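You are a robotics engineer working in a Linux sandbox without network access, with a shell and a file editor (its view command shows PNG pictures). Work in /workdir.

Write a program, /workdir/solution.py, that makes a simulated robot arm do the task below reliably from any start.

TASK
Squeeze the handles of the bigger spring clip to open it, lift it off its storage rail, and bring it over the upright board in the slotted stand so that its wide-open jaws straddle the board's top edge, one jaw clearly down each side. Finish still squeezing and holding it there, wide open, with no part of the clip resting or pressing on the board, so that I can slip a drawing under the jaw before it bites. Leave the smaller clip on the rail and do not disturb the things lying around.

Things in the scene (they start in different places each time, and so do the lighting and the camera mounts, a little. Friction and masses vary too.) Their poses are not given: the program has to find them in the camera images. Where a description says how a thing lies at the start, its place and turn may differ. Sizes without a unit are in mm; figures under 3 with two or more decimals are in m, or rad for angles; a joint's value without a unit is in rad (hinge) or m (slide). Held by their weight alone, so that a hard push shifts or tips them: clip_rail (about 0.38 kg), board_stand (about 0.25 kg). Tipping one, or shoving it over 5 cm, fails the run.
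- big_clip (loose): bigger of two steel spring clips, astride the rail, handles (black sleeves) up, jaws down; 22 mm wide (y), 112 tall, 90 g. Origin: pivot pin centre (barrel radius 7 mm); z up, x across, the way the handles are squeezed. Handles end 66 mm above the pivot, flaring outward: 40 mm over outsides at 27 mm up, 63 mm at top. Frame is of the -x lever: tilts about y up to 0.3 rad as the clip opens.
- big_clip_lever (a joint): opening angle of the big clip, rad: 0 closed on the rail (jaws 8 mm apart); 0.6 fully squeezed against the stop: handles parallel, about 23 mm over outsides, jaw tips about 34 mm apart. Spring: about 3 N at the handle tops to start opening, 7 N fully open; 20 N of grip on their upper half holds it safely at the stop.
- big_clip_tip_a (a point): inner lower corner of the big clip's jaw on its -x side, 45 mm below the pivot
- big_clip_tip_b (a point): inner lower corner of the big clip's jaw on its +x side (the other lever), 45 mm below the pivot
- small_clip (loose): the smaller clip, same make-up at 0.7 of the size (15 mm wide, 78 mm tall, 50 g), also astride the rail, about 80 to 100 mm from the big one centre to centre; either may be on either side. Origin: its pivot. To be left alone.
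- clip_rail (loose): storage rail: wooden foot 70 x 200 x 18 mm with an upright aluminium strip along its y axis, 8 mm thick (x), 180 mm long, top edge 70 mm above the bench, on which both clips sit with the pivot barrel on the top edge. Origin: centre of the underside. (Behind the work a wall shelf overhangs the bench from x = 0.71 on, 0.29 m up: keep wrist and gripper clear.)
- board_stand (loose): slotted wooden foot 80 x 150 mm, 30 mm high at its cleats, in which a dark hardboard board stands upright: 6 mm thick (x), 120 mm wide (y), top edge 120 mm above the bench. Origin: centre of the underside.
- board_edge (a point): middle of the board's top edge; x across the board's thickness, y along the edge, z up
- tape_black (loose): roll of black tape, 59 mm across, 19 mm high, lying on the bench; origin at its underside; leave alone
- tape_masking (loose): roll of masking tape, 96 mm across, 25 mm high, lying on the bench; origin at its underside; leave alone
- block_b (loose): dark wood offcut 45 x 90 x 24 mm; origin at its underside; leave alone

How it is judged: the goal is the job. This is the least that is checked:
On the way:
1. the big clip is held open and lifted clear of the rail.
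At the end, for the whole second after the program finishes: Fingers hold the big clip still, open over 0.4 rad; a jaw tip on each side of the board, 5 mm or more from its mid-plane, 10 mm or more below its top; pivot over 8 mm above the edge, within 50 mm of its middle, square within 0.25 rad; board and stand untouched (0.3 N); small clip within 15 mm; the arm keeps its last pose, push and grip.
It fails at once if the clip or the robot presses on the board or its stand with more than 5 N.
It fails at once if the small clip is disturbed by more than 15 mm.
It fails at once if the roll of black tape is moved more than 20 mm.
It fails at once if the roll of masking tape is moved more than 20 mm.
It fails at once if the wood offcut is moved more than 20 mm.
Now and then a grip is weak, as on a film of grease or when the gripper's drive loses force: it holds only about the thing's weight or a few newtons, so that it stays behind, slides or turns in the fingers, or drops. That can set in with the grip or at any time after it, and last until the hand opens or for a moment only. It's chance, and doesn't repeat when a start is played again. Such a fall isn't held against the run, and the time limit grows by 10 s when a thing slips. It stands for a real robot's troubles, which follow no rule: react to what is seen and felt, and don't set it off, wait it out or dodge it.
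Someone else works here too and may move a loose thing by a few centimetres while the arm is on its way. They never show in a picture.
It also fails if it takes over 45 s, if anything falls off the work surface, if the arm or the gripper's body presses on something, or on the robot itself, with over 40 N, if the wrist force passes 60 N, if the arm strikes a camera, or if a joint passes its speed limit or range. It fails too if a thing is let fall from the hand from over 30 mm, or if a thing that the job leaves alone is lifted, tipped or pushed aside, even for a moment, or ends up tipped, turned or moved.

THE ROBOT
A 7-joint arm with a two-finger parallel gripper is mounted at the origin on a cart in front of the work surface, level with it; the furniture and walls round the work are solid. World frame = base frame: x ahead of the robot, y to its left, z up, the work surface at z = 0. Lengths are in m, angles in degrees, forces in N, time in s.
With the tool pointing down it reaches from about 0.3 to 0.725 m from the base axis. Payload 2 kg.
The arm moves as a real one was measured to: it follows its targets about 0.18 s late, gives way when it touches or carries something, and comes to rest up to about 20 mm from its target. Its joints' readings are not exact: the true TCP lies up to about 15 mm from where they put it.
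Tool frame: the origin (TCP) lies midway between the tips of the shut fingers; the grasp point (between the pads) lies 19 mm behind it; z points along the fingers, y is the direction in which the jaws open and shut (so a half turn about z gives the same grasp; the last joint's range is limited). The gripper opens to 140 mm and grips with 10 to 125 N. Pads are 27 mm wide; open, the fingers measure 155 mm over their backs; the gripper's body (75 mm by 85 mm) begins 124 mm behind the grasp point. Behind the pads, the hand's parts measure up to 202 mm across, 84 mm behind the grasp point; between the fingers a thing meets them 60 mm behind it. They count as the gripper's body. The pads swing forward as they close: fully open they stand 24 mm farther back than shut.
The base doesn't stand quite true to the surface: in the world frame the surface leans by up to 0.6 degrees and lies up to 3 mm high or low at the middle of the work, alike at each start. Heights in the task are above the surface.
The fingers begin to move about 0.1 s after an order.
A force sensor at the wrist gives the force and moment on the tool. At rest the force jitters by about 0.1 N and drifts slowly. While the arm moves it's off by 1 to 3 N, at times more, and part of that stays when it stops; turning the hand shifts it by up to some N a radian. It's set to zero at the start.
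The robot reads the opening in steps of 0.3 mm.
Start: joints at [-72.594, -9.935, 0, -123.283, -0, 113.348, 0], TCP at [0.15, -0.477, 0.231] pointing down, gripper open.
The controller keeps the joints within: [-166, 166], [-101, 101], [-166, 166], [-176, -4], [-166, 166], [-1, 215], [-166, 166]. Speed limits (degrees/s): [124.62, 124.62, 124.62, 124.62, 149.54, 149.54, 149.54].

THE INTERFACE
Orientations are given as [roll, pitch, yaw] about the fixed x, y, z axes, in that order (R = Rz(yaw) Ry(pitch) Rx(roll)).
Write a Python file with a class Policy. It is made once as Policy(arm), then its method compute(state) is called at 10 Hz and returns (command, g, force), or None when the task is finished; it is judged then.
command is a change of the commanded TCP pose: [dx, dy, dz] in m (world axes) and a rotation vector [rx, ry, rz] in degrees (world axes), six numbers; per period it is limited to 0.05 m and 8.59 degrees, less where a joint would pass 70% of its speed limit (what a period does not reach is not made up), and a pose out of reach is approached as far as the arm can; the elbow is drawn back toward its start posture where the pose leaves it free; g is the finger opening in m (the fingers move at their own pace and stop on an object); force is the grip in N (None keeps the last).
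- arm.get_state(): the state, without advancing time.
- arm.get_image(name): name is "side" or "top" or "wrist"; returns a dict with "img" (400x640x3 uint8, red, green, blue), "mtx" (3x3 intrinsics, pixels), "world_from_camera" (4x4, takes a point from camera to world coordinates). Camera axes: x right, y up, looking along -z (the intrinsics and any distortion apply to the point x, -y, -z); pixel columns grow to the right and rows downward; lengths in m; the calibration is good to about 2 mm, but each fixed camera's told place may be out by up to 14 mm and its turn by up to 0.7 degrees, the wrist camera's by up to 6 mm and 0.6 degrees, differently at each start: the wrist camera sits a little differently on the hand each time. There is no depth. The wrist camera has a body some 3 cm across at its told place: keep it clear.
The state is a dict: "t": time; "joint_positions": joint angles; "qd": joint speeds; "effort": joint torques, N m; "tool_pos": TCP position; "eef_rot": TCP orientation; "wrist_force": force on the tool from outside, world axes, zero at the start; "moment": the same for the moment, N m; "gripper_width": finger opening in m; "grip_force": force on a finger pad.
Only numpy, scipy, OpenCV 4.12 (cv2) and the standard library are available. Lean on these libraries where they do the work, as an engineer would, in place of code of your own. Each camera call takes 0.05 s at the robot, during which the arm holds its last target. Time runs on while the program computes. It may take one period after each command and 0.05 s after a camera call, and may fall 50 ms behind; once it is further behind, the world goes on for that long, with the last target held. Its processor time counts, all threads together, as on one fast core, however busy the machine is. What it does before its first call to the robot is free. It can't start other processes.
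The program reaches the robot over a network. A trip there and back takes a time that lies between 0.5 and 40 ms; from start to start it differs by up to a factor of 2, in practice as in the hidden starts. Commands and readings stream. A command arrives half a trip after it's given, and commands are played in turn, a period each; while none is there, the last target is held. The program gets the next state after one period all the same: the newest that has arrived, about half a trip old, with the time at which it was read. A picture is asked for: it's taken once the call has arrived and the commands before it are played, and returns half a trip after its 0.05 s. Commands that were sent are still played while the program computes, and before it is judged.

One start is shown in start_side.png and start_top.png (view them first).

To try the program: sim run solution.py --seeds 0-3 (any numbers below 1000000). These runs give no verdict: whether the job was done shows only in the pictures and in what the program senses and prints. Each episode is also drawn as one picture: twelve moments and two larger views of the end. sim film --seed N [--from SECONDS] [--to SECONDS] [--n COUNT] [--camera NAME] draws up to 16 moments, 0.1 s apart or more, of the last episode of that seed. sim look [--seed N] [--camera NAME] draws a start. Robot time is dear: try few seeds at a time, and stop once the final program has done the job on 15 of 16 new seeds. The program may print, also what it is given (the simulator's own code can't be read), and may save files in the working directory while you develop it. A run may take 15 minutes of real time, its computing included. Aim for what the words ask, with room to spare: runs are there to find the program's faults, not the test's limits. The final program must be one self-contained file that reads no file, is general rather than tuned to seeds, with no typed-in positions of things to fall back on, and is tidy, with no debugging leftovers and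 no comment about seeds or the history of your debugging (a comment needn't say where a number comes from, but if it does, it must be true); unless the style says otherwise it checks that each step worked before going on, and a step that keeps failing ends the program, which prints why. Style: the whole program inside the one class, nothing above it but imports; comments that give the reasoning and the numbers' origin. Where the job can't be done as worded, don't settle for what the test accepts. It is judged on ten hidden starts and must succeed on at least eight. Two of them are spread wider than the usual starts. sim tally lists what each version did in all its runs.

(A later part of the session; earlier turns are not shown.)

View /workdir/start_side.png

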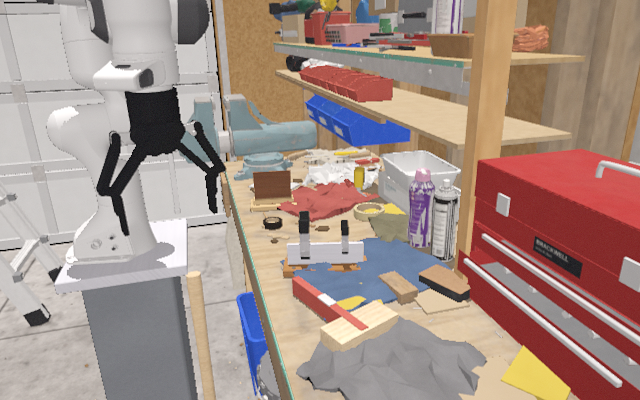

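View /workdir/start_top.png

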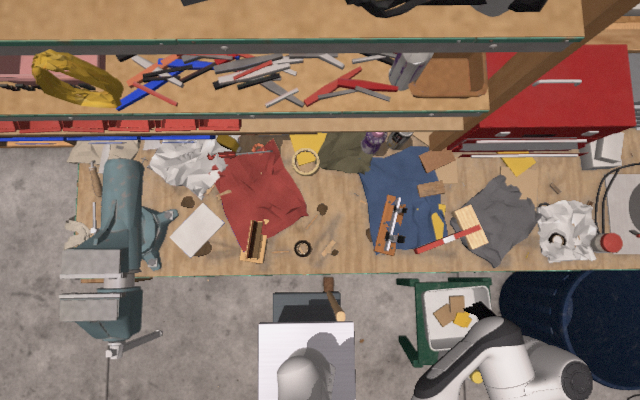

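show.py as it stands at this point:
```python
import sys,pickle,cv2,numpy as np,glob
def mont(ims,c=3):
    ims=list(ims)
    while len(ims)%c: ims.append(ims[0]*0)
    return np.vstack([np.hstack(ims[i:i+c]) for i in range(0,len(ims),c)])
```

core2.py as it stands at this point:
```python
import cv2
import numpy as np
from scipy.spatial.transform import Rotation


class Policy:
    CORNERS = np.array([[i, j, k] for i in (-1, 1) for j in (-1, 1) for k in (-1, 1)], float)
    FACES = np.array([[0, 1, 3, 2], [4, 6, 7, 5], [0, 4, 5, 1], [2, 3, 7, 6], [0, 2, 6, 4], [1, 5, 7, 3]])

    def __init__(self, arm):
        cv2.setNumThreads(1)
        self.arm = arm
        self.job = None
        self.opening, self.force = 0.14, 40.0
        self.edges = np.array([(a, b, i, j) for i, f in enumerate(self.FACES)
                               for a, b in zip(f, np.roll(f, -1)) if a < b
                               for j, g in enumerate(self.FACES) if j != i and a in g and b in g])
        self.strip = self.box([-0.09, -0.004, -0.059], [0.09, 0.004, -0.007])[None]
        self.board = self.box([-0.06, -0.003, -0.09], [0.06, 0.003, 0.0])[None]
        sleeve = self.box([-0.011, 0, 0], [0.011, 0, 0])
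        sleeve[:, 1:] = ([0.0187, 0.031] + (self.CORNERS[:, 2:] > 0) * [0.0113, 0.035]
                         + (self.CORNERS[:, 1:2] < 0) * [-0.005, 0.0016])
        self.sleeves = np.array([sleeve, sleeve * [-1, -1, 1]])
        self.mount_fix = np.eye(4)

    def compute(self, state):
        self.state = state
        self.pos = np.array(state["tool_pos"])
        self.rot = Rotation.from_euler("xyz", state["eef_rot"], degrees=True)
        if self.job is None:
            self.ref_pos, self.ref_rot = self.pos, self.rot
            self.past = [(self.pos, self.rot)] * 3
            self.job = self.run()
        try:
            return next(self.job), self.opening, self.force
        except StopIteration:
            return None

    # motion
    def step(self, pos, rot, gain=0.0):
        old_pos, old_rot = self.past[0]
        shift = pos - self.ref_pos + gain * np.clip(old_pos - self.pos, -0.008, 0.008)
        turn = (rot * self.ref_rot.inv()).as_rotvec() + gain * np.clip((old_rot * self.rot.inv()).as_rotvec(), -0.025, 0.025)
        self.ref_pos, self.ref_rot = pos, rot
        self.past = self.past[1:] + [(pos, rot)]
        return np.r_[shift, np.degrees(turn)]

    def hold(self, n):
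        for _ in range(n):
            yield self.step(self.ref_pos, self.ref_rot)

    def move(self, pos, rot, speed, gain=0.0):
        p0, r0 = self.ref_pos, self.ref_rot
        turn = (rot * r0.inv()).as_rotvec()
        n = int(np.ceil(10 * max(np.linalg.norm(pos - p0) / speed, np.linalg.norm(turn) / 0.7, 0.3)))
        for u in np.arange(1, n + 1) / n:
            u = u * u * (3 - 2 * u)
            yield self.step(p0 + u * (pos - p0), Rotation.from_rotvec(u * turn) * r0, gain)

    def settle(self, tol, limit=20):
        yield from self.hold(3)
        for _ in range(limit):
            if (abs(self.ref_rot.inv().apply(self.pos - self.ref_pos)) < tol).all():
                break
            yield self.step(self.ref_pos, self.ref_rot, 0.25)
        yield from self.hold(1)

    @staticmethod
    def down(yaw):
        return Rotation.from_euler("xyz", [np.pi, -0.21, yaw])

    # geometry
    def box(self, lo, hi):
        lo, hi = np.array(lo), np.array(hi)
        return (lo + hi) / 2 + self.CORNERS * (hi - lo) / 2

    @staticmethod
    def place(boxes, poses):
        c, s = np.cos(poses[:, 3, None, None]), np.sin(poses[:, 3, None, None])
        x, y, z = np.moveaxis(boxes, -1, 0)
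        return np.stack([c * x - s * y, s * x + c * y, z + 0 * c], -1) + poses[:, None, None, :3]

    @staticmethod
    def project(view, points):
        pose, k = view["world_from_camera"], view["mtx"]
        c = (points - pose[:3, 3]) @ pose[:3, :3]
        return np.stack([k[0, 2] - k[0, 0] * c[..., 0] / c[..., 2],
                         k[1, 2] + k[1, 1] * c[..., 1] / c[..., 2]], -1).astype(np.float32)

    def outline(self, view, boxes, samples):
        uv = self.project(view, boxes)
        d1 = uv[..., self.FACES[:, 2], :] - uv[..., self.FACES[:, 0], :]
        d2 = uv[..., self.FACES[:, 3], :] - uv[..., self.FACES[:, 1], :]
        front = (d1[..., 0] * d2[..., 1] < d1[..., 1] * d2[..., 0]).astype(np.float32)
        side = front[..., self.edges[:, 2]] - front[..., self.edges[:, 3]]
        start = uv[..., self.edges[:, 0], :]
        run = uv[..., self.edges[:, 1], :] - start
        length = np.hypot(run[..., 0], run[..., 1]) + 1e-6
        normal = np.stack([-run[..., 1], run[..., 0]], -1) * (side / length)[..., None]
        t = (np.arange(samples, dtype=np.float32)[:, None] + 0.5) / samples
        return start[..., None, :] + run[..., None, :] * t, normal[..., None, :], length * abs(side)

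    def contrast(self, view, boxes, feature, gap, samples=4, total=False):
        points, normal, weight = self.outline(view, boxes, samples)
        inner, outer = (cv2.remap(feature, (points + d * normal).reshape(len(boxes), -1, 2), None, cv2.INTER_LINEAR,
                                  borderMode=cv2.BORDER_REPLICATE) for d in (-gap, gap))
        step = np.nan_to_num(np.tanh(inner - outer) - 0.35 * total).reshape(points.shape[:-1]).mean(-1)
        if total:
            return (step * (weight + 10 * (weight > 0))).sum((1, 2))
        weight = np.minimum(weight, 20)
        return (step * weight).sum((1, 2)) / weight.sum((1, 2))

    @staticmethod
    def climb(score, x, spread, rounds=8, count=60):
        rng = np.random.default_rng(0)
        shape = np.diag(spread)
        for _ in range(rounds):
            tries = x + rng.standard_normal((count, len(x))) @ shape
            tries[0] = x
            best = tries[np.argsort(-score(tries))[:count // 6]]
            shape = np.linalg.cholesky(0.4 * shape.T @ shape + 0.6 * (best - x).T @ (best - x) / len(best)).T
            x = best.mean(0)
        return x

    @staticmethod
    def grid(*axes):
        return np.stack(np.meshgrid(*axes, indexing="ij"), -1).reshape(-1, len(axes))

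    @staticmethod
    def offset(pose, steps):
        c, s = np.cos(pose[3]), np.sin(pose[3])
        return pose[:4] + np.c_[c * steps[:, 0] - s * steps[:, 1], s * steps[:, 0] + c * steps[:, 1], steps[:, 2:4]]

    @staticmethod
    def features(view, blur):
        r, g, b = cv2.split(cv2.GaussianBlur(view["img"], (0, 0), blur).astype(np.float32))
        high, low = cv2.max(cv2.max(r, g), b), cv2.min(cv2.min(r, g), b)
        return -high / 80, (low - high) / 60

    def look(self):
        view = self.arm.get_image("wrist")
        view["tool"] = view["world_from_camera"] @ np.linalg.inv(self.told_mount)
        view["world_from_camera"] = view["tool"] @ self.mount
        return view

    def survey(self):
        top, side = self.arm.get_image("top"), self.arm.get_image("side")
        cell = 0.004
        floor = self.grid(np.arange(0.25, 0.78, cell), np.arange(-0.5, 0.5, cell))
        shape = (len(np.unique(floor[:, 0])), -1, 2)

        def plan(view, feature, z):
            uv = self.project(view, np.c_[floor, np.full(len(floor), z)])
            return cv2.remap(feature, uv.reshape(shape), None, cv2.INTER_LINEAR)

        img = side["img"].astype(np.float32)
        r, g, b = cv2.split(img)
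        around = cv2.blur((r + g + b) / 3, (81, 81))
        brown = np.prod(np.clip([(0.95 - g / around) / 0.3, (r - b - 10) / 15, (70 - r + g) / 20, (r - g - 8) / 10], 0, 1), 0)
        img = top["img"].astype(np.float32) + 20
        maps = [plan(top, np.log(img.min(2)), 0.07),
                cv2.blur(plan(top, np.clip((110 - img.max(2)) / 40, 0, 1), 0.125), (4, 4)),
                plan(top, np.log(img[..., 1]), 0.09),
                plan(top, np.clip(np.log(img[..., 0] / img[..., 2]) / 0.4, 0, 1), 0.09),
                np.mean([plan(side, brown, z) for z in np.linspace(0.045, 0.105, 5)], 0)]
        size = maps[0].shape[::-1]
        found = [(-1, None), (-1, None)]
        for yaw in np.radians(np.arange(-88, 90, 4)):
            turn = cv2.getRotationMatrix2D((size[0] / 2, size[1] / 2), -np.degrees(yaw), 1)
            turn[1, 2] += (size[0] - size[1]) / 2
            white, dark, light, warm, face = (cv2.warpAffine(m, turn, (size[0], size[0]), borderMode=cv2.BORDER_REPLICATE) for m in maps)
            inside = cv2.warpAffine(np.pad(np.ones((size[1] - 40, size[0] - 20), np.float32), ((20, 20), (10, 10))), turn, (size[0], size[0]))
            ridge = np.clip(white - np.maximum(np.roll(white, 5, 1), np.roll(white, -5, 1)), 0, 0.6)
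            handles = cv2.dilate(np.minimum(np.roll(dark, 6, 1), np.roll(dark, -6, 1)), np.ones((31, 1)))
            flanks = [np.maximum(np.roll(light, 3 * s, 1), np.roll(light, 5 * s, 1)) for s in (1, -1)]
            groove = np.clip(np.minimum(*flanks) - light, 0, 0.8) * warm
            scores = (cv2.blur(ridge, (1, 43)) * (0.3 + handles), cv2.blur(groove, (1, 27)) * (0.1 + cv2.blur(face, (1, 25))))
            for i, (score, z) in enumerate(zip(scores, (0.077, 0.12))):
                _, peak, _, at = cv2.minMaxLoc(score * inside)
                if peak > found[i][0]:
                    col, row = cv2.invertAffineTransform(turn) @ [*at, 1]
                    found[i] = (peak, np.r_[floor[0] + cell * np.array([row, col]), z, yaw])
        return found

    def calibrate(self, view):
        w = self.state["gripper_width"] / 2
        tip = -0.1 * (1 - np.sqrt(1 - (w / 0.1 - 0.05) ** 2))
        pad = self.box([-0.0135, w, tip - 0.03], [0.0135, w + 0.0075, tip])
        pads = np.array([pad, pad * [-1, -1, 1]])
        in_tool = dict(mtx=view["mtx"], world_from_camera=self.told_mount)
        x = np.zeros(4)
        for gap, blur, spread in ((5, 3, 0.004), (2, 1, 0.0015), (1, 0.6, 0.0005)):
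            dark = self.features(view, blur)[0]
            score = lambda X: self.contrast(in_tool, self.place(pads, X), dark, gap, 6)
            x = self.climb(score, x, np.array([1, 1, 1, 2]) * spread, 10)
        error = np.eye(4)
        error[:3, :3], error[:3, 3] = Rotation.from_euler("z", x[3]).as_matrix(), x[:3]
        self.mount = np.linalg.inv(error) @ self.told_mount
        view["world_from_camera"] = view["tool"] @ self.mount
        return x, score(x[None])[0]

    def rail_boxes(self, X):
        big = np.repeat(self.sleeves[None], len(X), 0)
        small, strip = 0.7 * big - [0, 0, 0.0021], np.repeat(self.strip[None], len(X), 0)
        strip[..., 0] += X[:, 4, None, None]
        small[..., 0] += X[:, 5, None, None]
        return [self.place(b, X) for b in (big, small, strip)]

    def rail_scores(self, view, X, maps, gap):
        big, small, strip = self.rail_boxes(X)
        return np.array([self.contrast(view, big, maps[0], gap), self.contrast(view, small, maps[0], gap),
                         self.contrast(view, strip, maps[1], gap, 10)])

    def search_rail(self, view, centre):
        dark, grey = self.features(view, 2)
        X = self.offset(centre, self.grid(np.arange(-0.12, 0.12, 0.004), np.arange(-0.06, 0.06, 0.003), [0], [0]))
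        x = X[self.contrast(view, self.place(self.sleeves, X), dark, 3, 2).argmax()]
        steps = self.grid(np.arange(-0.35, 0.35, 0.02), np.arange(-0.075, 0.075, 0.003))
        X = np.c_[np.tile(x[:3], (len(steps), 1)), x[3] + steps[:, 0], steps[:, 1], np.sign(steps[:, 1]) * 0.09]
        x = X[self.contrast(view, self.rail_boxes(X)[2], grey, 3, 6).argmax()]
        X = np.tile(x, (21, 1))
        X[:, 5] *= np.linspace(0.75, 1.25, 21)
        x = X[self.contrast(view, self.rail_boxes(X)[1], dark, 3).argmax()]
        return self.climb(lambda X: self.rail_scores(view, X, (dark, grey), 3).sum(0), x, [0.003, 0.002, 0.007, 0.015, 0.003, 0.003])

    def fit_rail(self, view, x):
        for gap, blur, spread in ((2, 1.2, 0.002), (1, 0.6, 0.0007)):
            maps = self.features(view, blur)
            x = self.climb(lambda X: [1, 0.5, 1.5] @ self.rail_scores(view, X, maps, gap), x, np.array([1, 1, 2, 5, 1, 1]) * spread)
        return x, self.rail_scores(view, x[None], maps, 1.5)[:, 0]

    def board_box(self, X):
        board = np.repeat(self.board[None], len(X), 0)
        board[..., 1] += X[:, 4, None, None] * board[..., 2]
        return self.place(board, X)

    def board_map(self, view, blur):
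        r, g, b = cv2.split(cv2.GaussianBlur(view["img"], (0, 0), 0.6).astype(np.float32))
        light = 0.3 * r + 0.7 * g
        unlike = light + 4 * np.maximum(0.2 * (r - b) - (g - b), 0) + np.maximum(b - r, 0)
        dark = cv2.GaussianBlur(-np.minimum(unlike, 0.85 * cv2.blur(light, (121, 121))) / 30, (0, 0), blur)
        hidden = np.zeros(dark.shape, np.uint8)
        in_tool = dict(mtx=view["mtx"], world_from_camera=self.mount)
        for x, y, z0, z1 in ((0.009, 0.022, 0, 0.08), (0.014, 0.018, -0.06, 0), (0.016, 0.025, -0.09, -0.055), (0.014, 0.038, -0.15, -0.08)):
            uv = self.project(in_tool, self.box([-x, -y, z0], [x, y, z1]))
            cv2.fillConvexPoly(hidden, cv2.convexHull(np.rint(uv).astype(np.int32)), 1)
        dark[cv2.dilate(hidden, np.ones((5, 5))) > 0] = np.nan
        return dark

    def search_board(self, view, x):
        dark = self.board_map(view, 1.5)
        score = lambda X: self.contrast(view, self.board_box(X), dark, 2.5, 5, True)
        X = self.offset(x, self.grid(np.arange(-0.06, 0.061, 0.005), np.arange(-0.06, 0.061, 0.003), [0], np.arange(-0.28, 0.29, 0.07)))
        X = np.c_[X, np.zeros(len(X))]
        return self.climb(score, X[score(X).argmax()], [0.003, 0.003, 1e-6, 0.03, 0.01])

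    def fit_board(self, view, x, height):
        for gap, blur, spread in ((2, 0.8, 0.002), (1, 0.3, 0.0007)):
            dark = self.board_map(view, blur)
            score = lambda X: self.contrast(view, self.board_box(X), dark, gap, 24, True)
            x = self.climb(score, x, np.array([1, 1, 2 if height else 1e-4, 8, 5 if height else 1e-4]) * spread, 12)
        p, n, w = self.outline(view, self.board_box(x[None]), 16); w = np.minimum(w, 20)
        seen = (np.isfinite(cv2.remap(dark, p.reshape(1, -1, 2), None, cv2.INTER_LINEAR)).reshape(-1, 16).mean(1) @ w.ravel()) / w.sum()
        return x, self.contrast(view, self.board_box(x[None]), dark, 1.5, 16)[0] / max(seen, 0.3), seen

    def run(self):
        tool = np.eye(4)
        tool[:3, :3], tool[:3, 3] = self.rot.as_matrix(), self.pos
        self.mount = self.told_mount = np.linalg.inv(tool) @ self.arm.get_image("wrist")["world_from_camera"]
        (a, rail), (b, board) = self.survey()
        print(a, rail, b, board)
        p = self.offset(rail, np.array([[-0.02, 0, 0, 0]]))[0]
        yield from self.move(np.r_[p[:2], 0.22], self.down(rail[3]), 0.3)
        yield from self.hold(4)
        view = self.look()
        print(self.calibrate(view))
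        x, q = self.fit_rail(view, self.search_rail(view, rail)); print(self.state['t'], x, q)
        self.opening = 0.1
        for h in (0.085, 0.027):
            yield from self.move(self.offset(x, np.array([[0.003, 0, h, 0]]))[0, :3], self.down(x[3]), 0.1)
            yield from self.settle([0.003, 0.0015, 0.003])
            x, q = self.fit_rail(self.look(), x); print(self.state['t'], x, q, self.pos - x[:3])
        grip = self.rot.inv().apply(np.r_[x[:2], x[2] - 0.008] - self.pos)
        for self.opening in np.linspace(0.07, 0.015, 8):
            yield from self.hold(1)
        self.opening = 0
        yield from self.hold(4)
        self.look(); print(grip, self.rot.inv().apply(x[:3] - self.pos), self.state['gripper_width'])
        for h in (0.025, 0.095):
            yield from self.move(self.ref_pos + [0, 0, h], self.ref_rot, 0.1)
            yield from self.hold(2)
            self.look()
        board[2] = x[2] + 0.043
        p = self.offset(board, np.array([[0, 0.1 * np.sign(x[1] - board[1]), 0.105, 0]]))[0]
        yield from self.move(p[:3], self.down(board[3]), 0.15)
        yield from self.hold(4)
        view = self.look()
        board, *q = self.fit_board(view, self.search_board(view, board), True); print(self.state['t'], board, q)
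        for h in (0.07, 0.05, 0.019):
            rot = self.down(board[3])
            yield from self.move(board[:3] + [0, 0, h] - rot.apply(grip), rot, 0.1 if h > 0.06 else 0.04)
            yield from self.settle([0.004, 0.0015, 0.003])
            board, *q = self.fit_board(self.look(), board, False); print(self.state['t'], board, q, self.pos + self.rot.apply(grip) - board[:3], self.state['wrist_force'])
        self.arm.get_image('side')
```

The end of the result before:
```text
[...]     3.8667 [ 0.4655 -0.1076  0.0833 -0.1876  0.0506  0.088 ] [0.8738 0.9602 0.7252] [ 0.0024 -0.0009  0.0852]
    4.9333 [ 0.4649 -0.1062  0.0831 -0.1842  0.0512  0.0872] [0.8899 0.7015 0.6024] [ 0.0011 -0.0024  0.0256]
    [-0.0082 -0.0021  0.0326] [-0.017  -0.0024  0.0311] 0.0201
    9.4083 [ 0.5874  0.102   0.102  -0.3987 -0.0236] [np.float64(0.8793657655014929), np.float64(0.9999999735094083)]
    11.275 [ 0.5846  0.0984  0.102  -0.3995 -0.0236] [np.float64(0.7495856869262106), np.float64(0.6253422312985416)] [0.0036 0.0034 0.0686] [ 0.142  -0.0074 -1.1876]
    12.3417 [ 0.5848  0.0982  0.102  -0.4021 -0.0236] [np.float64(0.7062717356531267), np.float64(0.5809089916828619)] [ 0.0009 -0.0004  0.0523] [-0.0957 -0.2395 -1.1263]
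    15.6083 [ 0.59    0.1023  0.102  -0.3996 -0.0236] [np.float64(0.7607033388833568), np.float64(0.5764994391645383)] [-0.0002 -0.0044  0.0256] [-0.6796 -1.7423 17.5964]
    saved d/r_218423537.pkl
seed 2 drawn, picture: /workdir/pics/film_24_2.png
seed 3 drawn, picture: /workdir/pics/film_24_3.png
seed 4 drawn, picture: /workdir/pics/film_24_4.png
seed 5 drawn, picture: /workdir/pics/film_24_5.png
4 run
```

```bash
cd /workdir; cat > t7.py <<'E'
from show import *
from core2 import Policy, Rotation
np.set_printoptions(precision=4,suppress=True,linewidth=200)
P=Policy(None)
def draw(im,v,B,col=(0,255,0),k=3):
    p,n,w=P.outline(v,B,14)
    for q in p[w>0].reshape(-1,2): cv2.circle(im,tuple(np.rint((q+.5)*k-.5).astype(int)),1,col,-1)
O=[]
for f,x in (('218432440',[ 0.475,-0.0577,0.12,-0.3987,-0.0021]),('218427192',[ 0.5239,0.2225,0.1075,-0.2915,-0.0235]),('218432097',[ 0.5201,-0.0982,0.1146,-0.2967,0.0112]),('218423537',[ 0.5874,0.102,0.102,-0.3987,-0.0236])):
    log,sh=pickle.load(open(f'd/r_{f}.pkl','rb'));x=np.array(x)
    for v,x0 in ((sh[9],0),(sh[11],280),(sh[12],280),(sh[5],280)):
        if not x0: x0=int(P.project(v,x[:3])[0])-70
        im=cv2.resize(v['img'][...,::-1],None,fx=3,fy=3,interpolation=cv2.INTER_CUBIC)
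        if v is sh[9]: draw(im,v,P.board_box(x[None]))
        O.append(im[100*3:270*3,x0*3:(x0+140)*3])
cv2.imwrite('m1.png',mont(O,4))
E
python3 t7.py
```

View /workdir/m1.png

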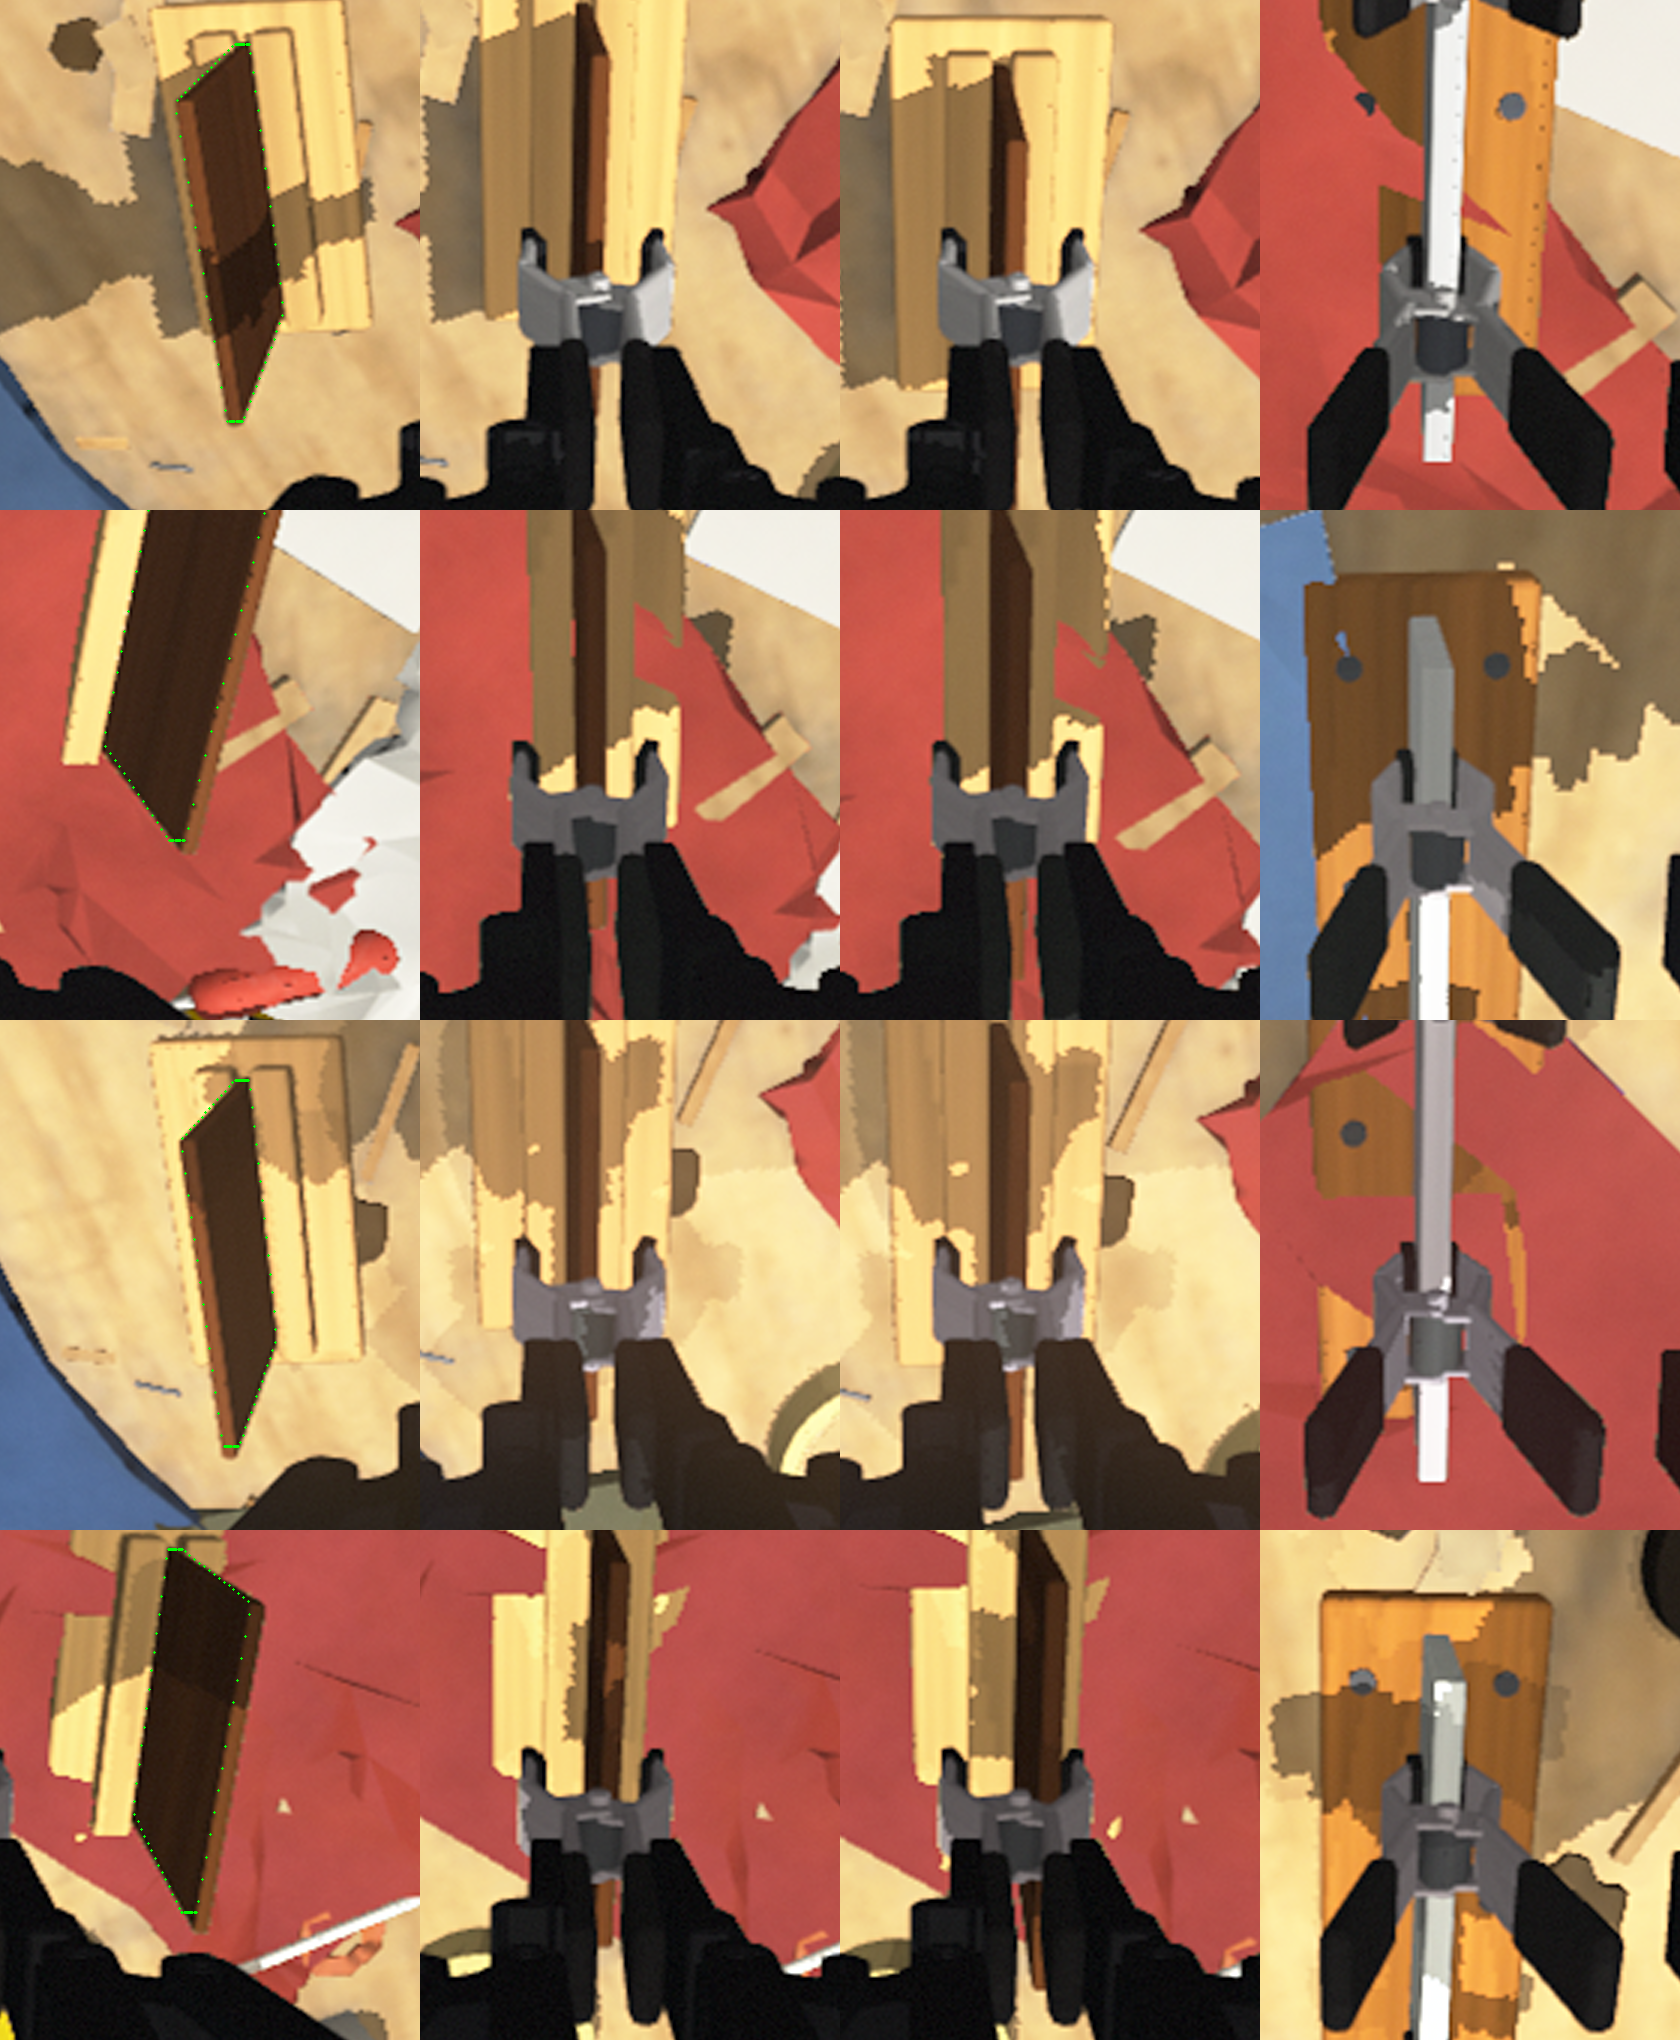

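```bash
cd /workdir; cat > t8.py <<'E'
from show import *
O=[]
for f,i,x0 in (('d/r_218432440',9,190),('d/r_218427192',9,400),('d/r_218432097',9,190),('d/r_218423537',9,360),('old/r_218051785',10,200),('old/r_218052863',10,330)):
    log,sh=pickle.load(open(f'{f}.pkl','rb'));im=cv2.GaussianBlur(sh[i]['img'],(0,0),.6).astype(np.float32)[80:280,x0:x0+130]+1
    r,g,b=cv2.split(im)
    h=(g-b)/np.maximum(r-b,1);a=np.log(r/g)
    row=[im[...,::-1].clip(0,255).astype(np.uint8)]+[cv2.applyColorMap((np.clip(m,0,1)*255).astype(np.uint8),cv2.COLORMAP_JET) for m in (h/.8,a)]
    O.append(cv2.resize(np.vstack(row),None,fx=2.4,fy=2.4,interpolation=cv2.INTER_NEAREST))
    px=im.reshape(-1,3);_,l,c=cv2.kmeans(px,12,None,(3,30,.1),2,cv2.KMEANS_PP_CENTERS)
    print(f,[(tuple(int(t) for t in k),round(float((k[1]-k[2])/(k[0]-k[2])),2),round(float(np.log(k[0]/k[1])),2)) for k in sorted(c.tolist()) if k[0]-k[2]>12])
cv2.imwrite('m1.png',mont(O,6))
E
python3 t8.py
```

View /workdir/m1.png

```text
d/r_218432440 [((72, 44, 26), 0.38, 0.49), ((117, 74, 45), 0.4, 0.45), ((121, 102, 75), 0.57, 0.18), ((157, 114, 73), 0.49, 0.32), ((184, 148, 102), 0.56, 0.22), ((205, 167, 118), 0.57, 0.2), ((219, 180, 126), 0.58, 0.2), ((228, 192, 134), 0.62, 0.17), ((241, 198, 119), 0.65, 0.2), ((251, 220, 133), 0.74, 0.13)]
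d/r_218427192 [((60, 38, 24), 0.38, 0.46), ((114, 72, 42), 0.42, 0.45), ((149, 123, 95), 0.51, 0.19), ((156, 80, 57), 0.23, 0.67), ((190, 81, 69), 0.1, 0.85), ((192, 160, 123), 0.53, 0.18), ((213, 92, 77), 0.11, 0.84), ((216, 211, 199), 0.71, 0.02), ((221, 185, 132), 0.6, 0.18), ((253, 232, 150), 0.79, 0.09)]
d/r_218432097 [((44, 36, 27), 0.49, 0.22), ((71, 49, 31), 0.43, 0.38), ((80, 70, 64), 0.35, 0.14), ((131, 95, 63), 0.47, 0.32), ((141, 117, 87), 0.55, 0.19), ((172, 134, 92), 0.53, 0.24), ((206, 159, 102), 0.54, 0.26), ((219, 180, 125), 0.58, 0.2), ((234, 199, 138), 0.63, 0.16), ((242, 213, 149), 0.69, 0.13), ((250, 228, 152), 0.77, 0.1)]
d/r_218423537 [((46, 29, 17), 0.4, 0.47), ((110, 73, 45), 0.43, 0.41), ((140, 111, 76), 0.55, 0.23), ((169, 74, 61), 0.11, 0.83), ((187, 140, 88), 0.53, 0.28), ((188, 82, 75), 0.06, 0.83), ((210, 156, 100), 0.51, 0.3), ((229, 193, 136), 0.62, 0.17), ((234, 211, 32), 0.89, 0.1), ((249, 224, 142), 0.77, 0.11)]
old/r_218051785 [((65, 43, 28), 0.4, 0.42), ((102, 80, 56), 0.54, 0.23), ((115, 99, 75), 0.6, 0.15), ((127, 123, 97), 0.85, 0.04), ((127, 108, 79), 0.59, 0.17), ((152, 117, 79), 0.51, 0.26), ((189, 155, 112), 0.56, 0.2), ((220, 184, 131), 0.59, 0.18), ((240, 208, 144), 0.66, 0.14)]
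old/r_218052863 [((47, 34, 30), 0.28, 0.3), ((79, 57, 43), 0.38, 0.33), ((133, 106, 77), 0.5, 0.23), ((136, 72, 53), 0.23, 0.63), ((171, 125, 76), 0.51, 0.31), ((187, 152, 112), 0.53, 0.21), ((189, 173, 153), 0.56, 0.09), ((195, 82, 66), 0.12, 0.87), ((213, 170, 117), 0.55, 0.22), ((215, 202, 181), 0.6, 0.07), ((239, 230, 213), 0.66, 0.04), ((242, 198, 116), 0.65, 0.2)]
```

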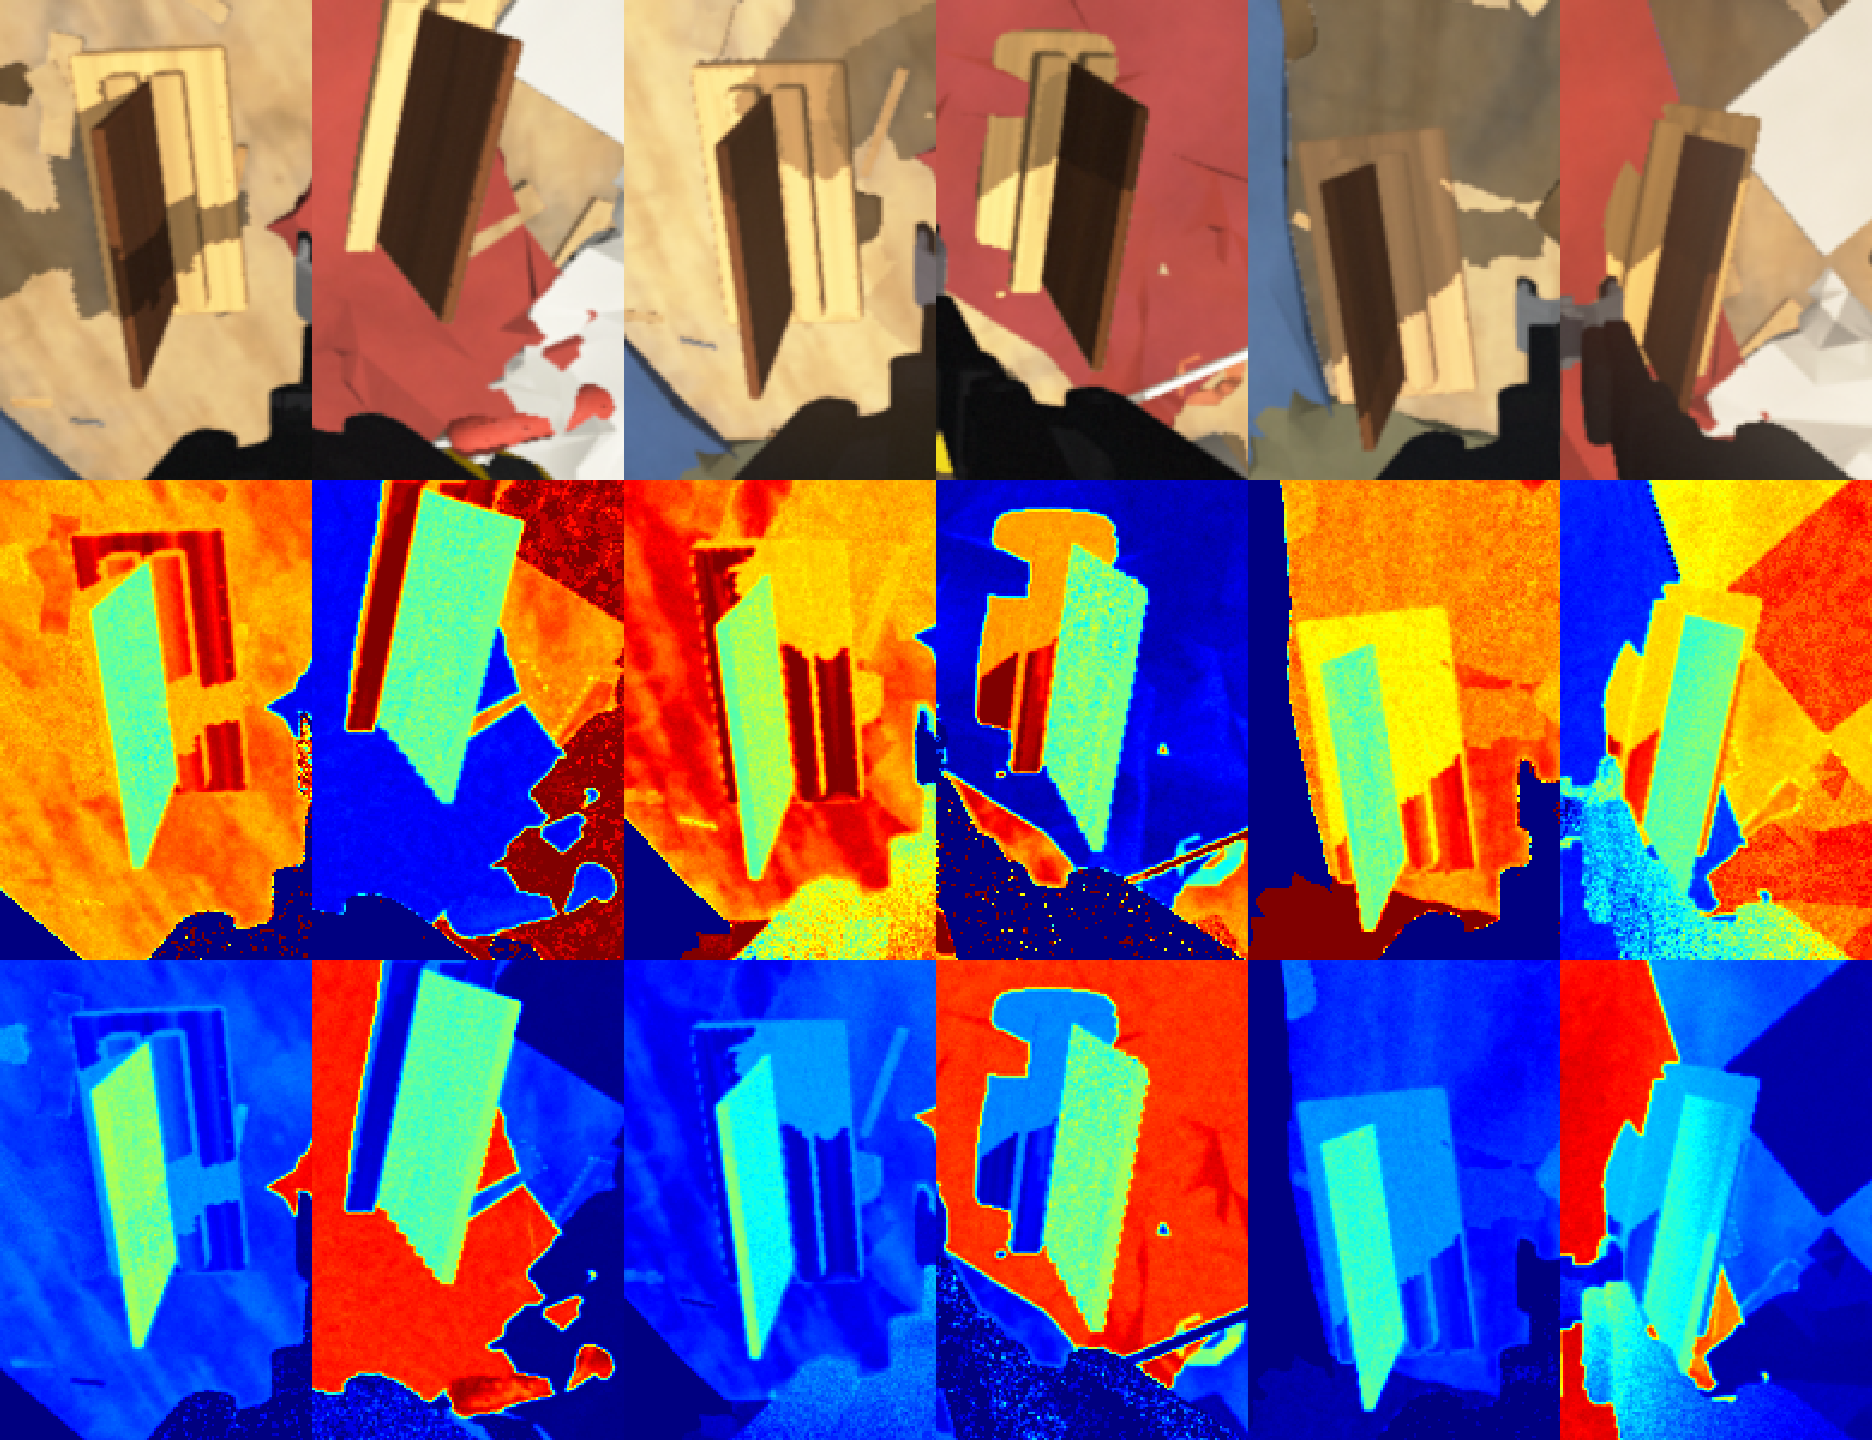

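```bash
cd /workdir; python3 - <<'E'
s=open('core2.py').read()
a=s.index('        r, g, b = cv2.split(cv2.GaussianBlur(view["img"], (0, 0), 0.6)');b=s.index('        hidden = np.zeros')
s=s[:a]+'''        r, g, b = cv2.split(cv2.GaussianBlur(view["img"], (0, 0), 0.5).astype(np.float32) + 1)
        hue = (g - b) / np.maximum(r - b, 1)
        unlike = (np.clip((abs(hue - 0.37) - 0.06) / 0.1, 0, 1) + np.clip((0.42 - np.log(r / g)) / 0.2, 0, 1)
                  + np.clip((0.5 * (r + g) - 95) / 60, 0, 1.5))
        dark = cv2.GaussianBlur(-unlike, (0, 0), blur)
'''+s[b:]
s=s.replace("weight + 10 * (weight > 0)","weight + 20 * (weight > 0)")
open('core2.py','w').write(s)
E
cat > t7.py <<'E'
from show import *
from core2 import Policy, Rotation
np.set_printoptions(precision=4,suppress=True,linewidth=200)
P=Policy(None)
def draw(im,v,B,col=(0,255,0),k=3):
    p,n,w=P.outline(v,B,14)
    for q in p[w>0].reshape(-1,2): cv2.circle(im,tuple(np.rint((q+.5)*k-.5).astype(int)),1,col,-1)
O=[]
for f,x,i in (('d/r_218432440',[ 0.4644,-0.0471,0.1218,-0.4189],9),('d/r_218427192',[ 0.5244,0.189,0.1254,-0.2793],9),('d/r_218432097',[ 0.4967,-0.0818,0.1225,-0.2793],9),('d/r_218423537',[ 0.5668,0.1043,0.126,-0.4189],9),('old/r_218051785',[0.5705,-0.158,0.1234,0.1396],10)):
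    log,sh=pickle.load(open(f'{f}.pkl','rb'));x=np.array(x);print(f,x)
    P.mount=np.linalg.inv(sh[i]['tool'])@sh[i]['world_from_camera']
    for j in range(i,min(i+4,len(sh)-1)):
        v=sh[j]
        x,*q=P.fit_board(v,P.search_board(v,x) if j==i else x,j==i);print(x,np.array(q))
        if j>i+1: continue
        x0=int(P.project(v,x[:3])[0])-50
        im=cv2.resize(v['img'][...,::-1],None,fx=3,fy=3,interpolation=cv2.INTER_CUBIC)
        draw(im,v,P.board_box(x[None]))
        O.append(im[70*3:270*3,x0*3:(x0+100)*3])
cv2.imwrite('m1.png',mont(O[::2]+O[1::2],5))
E
python3 t7.py
```

View /workdir/m1.png

```text
d/r_218432440 [ 0.4644 -0.0471  0.1218 -0.4189]
[ 0.4746 -0.0566  0.1234 -0.4028 -0.0013] [0.9884 1.    ]
[ 0.4726 -0.0588  0.1234 -0.3929 -0.0013] [0.9869 0.6442]
[ 0.4718 -0.0583  0.1234 -0.391  -0.0013] [0.9862 0.6124]
[ 0.4718 -0.0598  0.1234 -0.3901 -0.0013] [0.4609 0.5642]
d/r_218427192 [ 0.5244  0.189   0.1254 -0.2793]
[ 0.5229  0.2227  0.1185 -0.2918  0.0192] [0.9511 1.    ]
[ 0.5237  0.2241  0.1185 -0.3027  0.0192] [0.9813 0.6392]
[ 0.5233  0.2247  0.1185 -0.3     0.0192] [0.9784 0.6087]
[ 0.5212  0.2253  0.1185 -0.2967  0.0192] [0.9746 0.5639]
d/r_218432097 [ 0.4967 -0.0818  0.1225 -0.2793]
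[ 0.5179 -0.0946  0.1261 -0.3078  0.0134] [0.9904 1.    ]
[ 0.5164 -0.098   0.1261 -0.296   0.0134] [0.9896 0.6131]
[ 0.516  -0.0975  0.1261 -0.2926  0.0134] [0.9875 0.6055]
[ 0.5156 -0.0967  0.1261 -0.292   0.0134] [0.9864 0.5642]
d/r_218423537 [ 0.5668  0.1043  0.126  -0.4189]
[ 0.5828  0.101   0.1227 -0.3918  0.0131] [0.9356 1.    ]
[ 0.5843  0.1017  0.1227 -0.4029  0.0131] [0.9918 0.6067]
[ 0.5837  0.1022  0.1227 -0.3942  0.0131] [0.9851 0.5776]
[ 0.5889  0.1056  0.1227 -0.391   0.0131] [0.9866 0.564 ]
old/r_218051785 [ 0.5705 -0.158   0.1234  0.1396]
[ 0.5785 -0.1668  0.1235  0.2014  0.0275] [0.9748 1.    ]
[ 0.5767 -0.1676  0.1235  0.2025  0.0275] [0.9526 0.3799]
```

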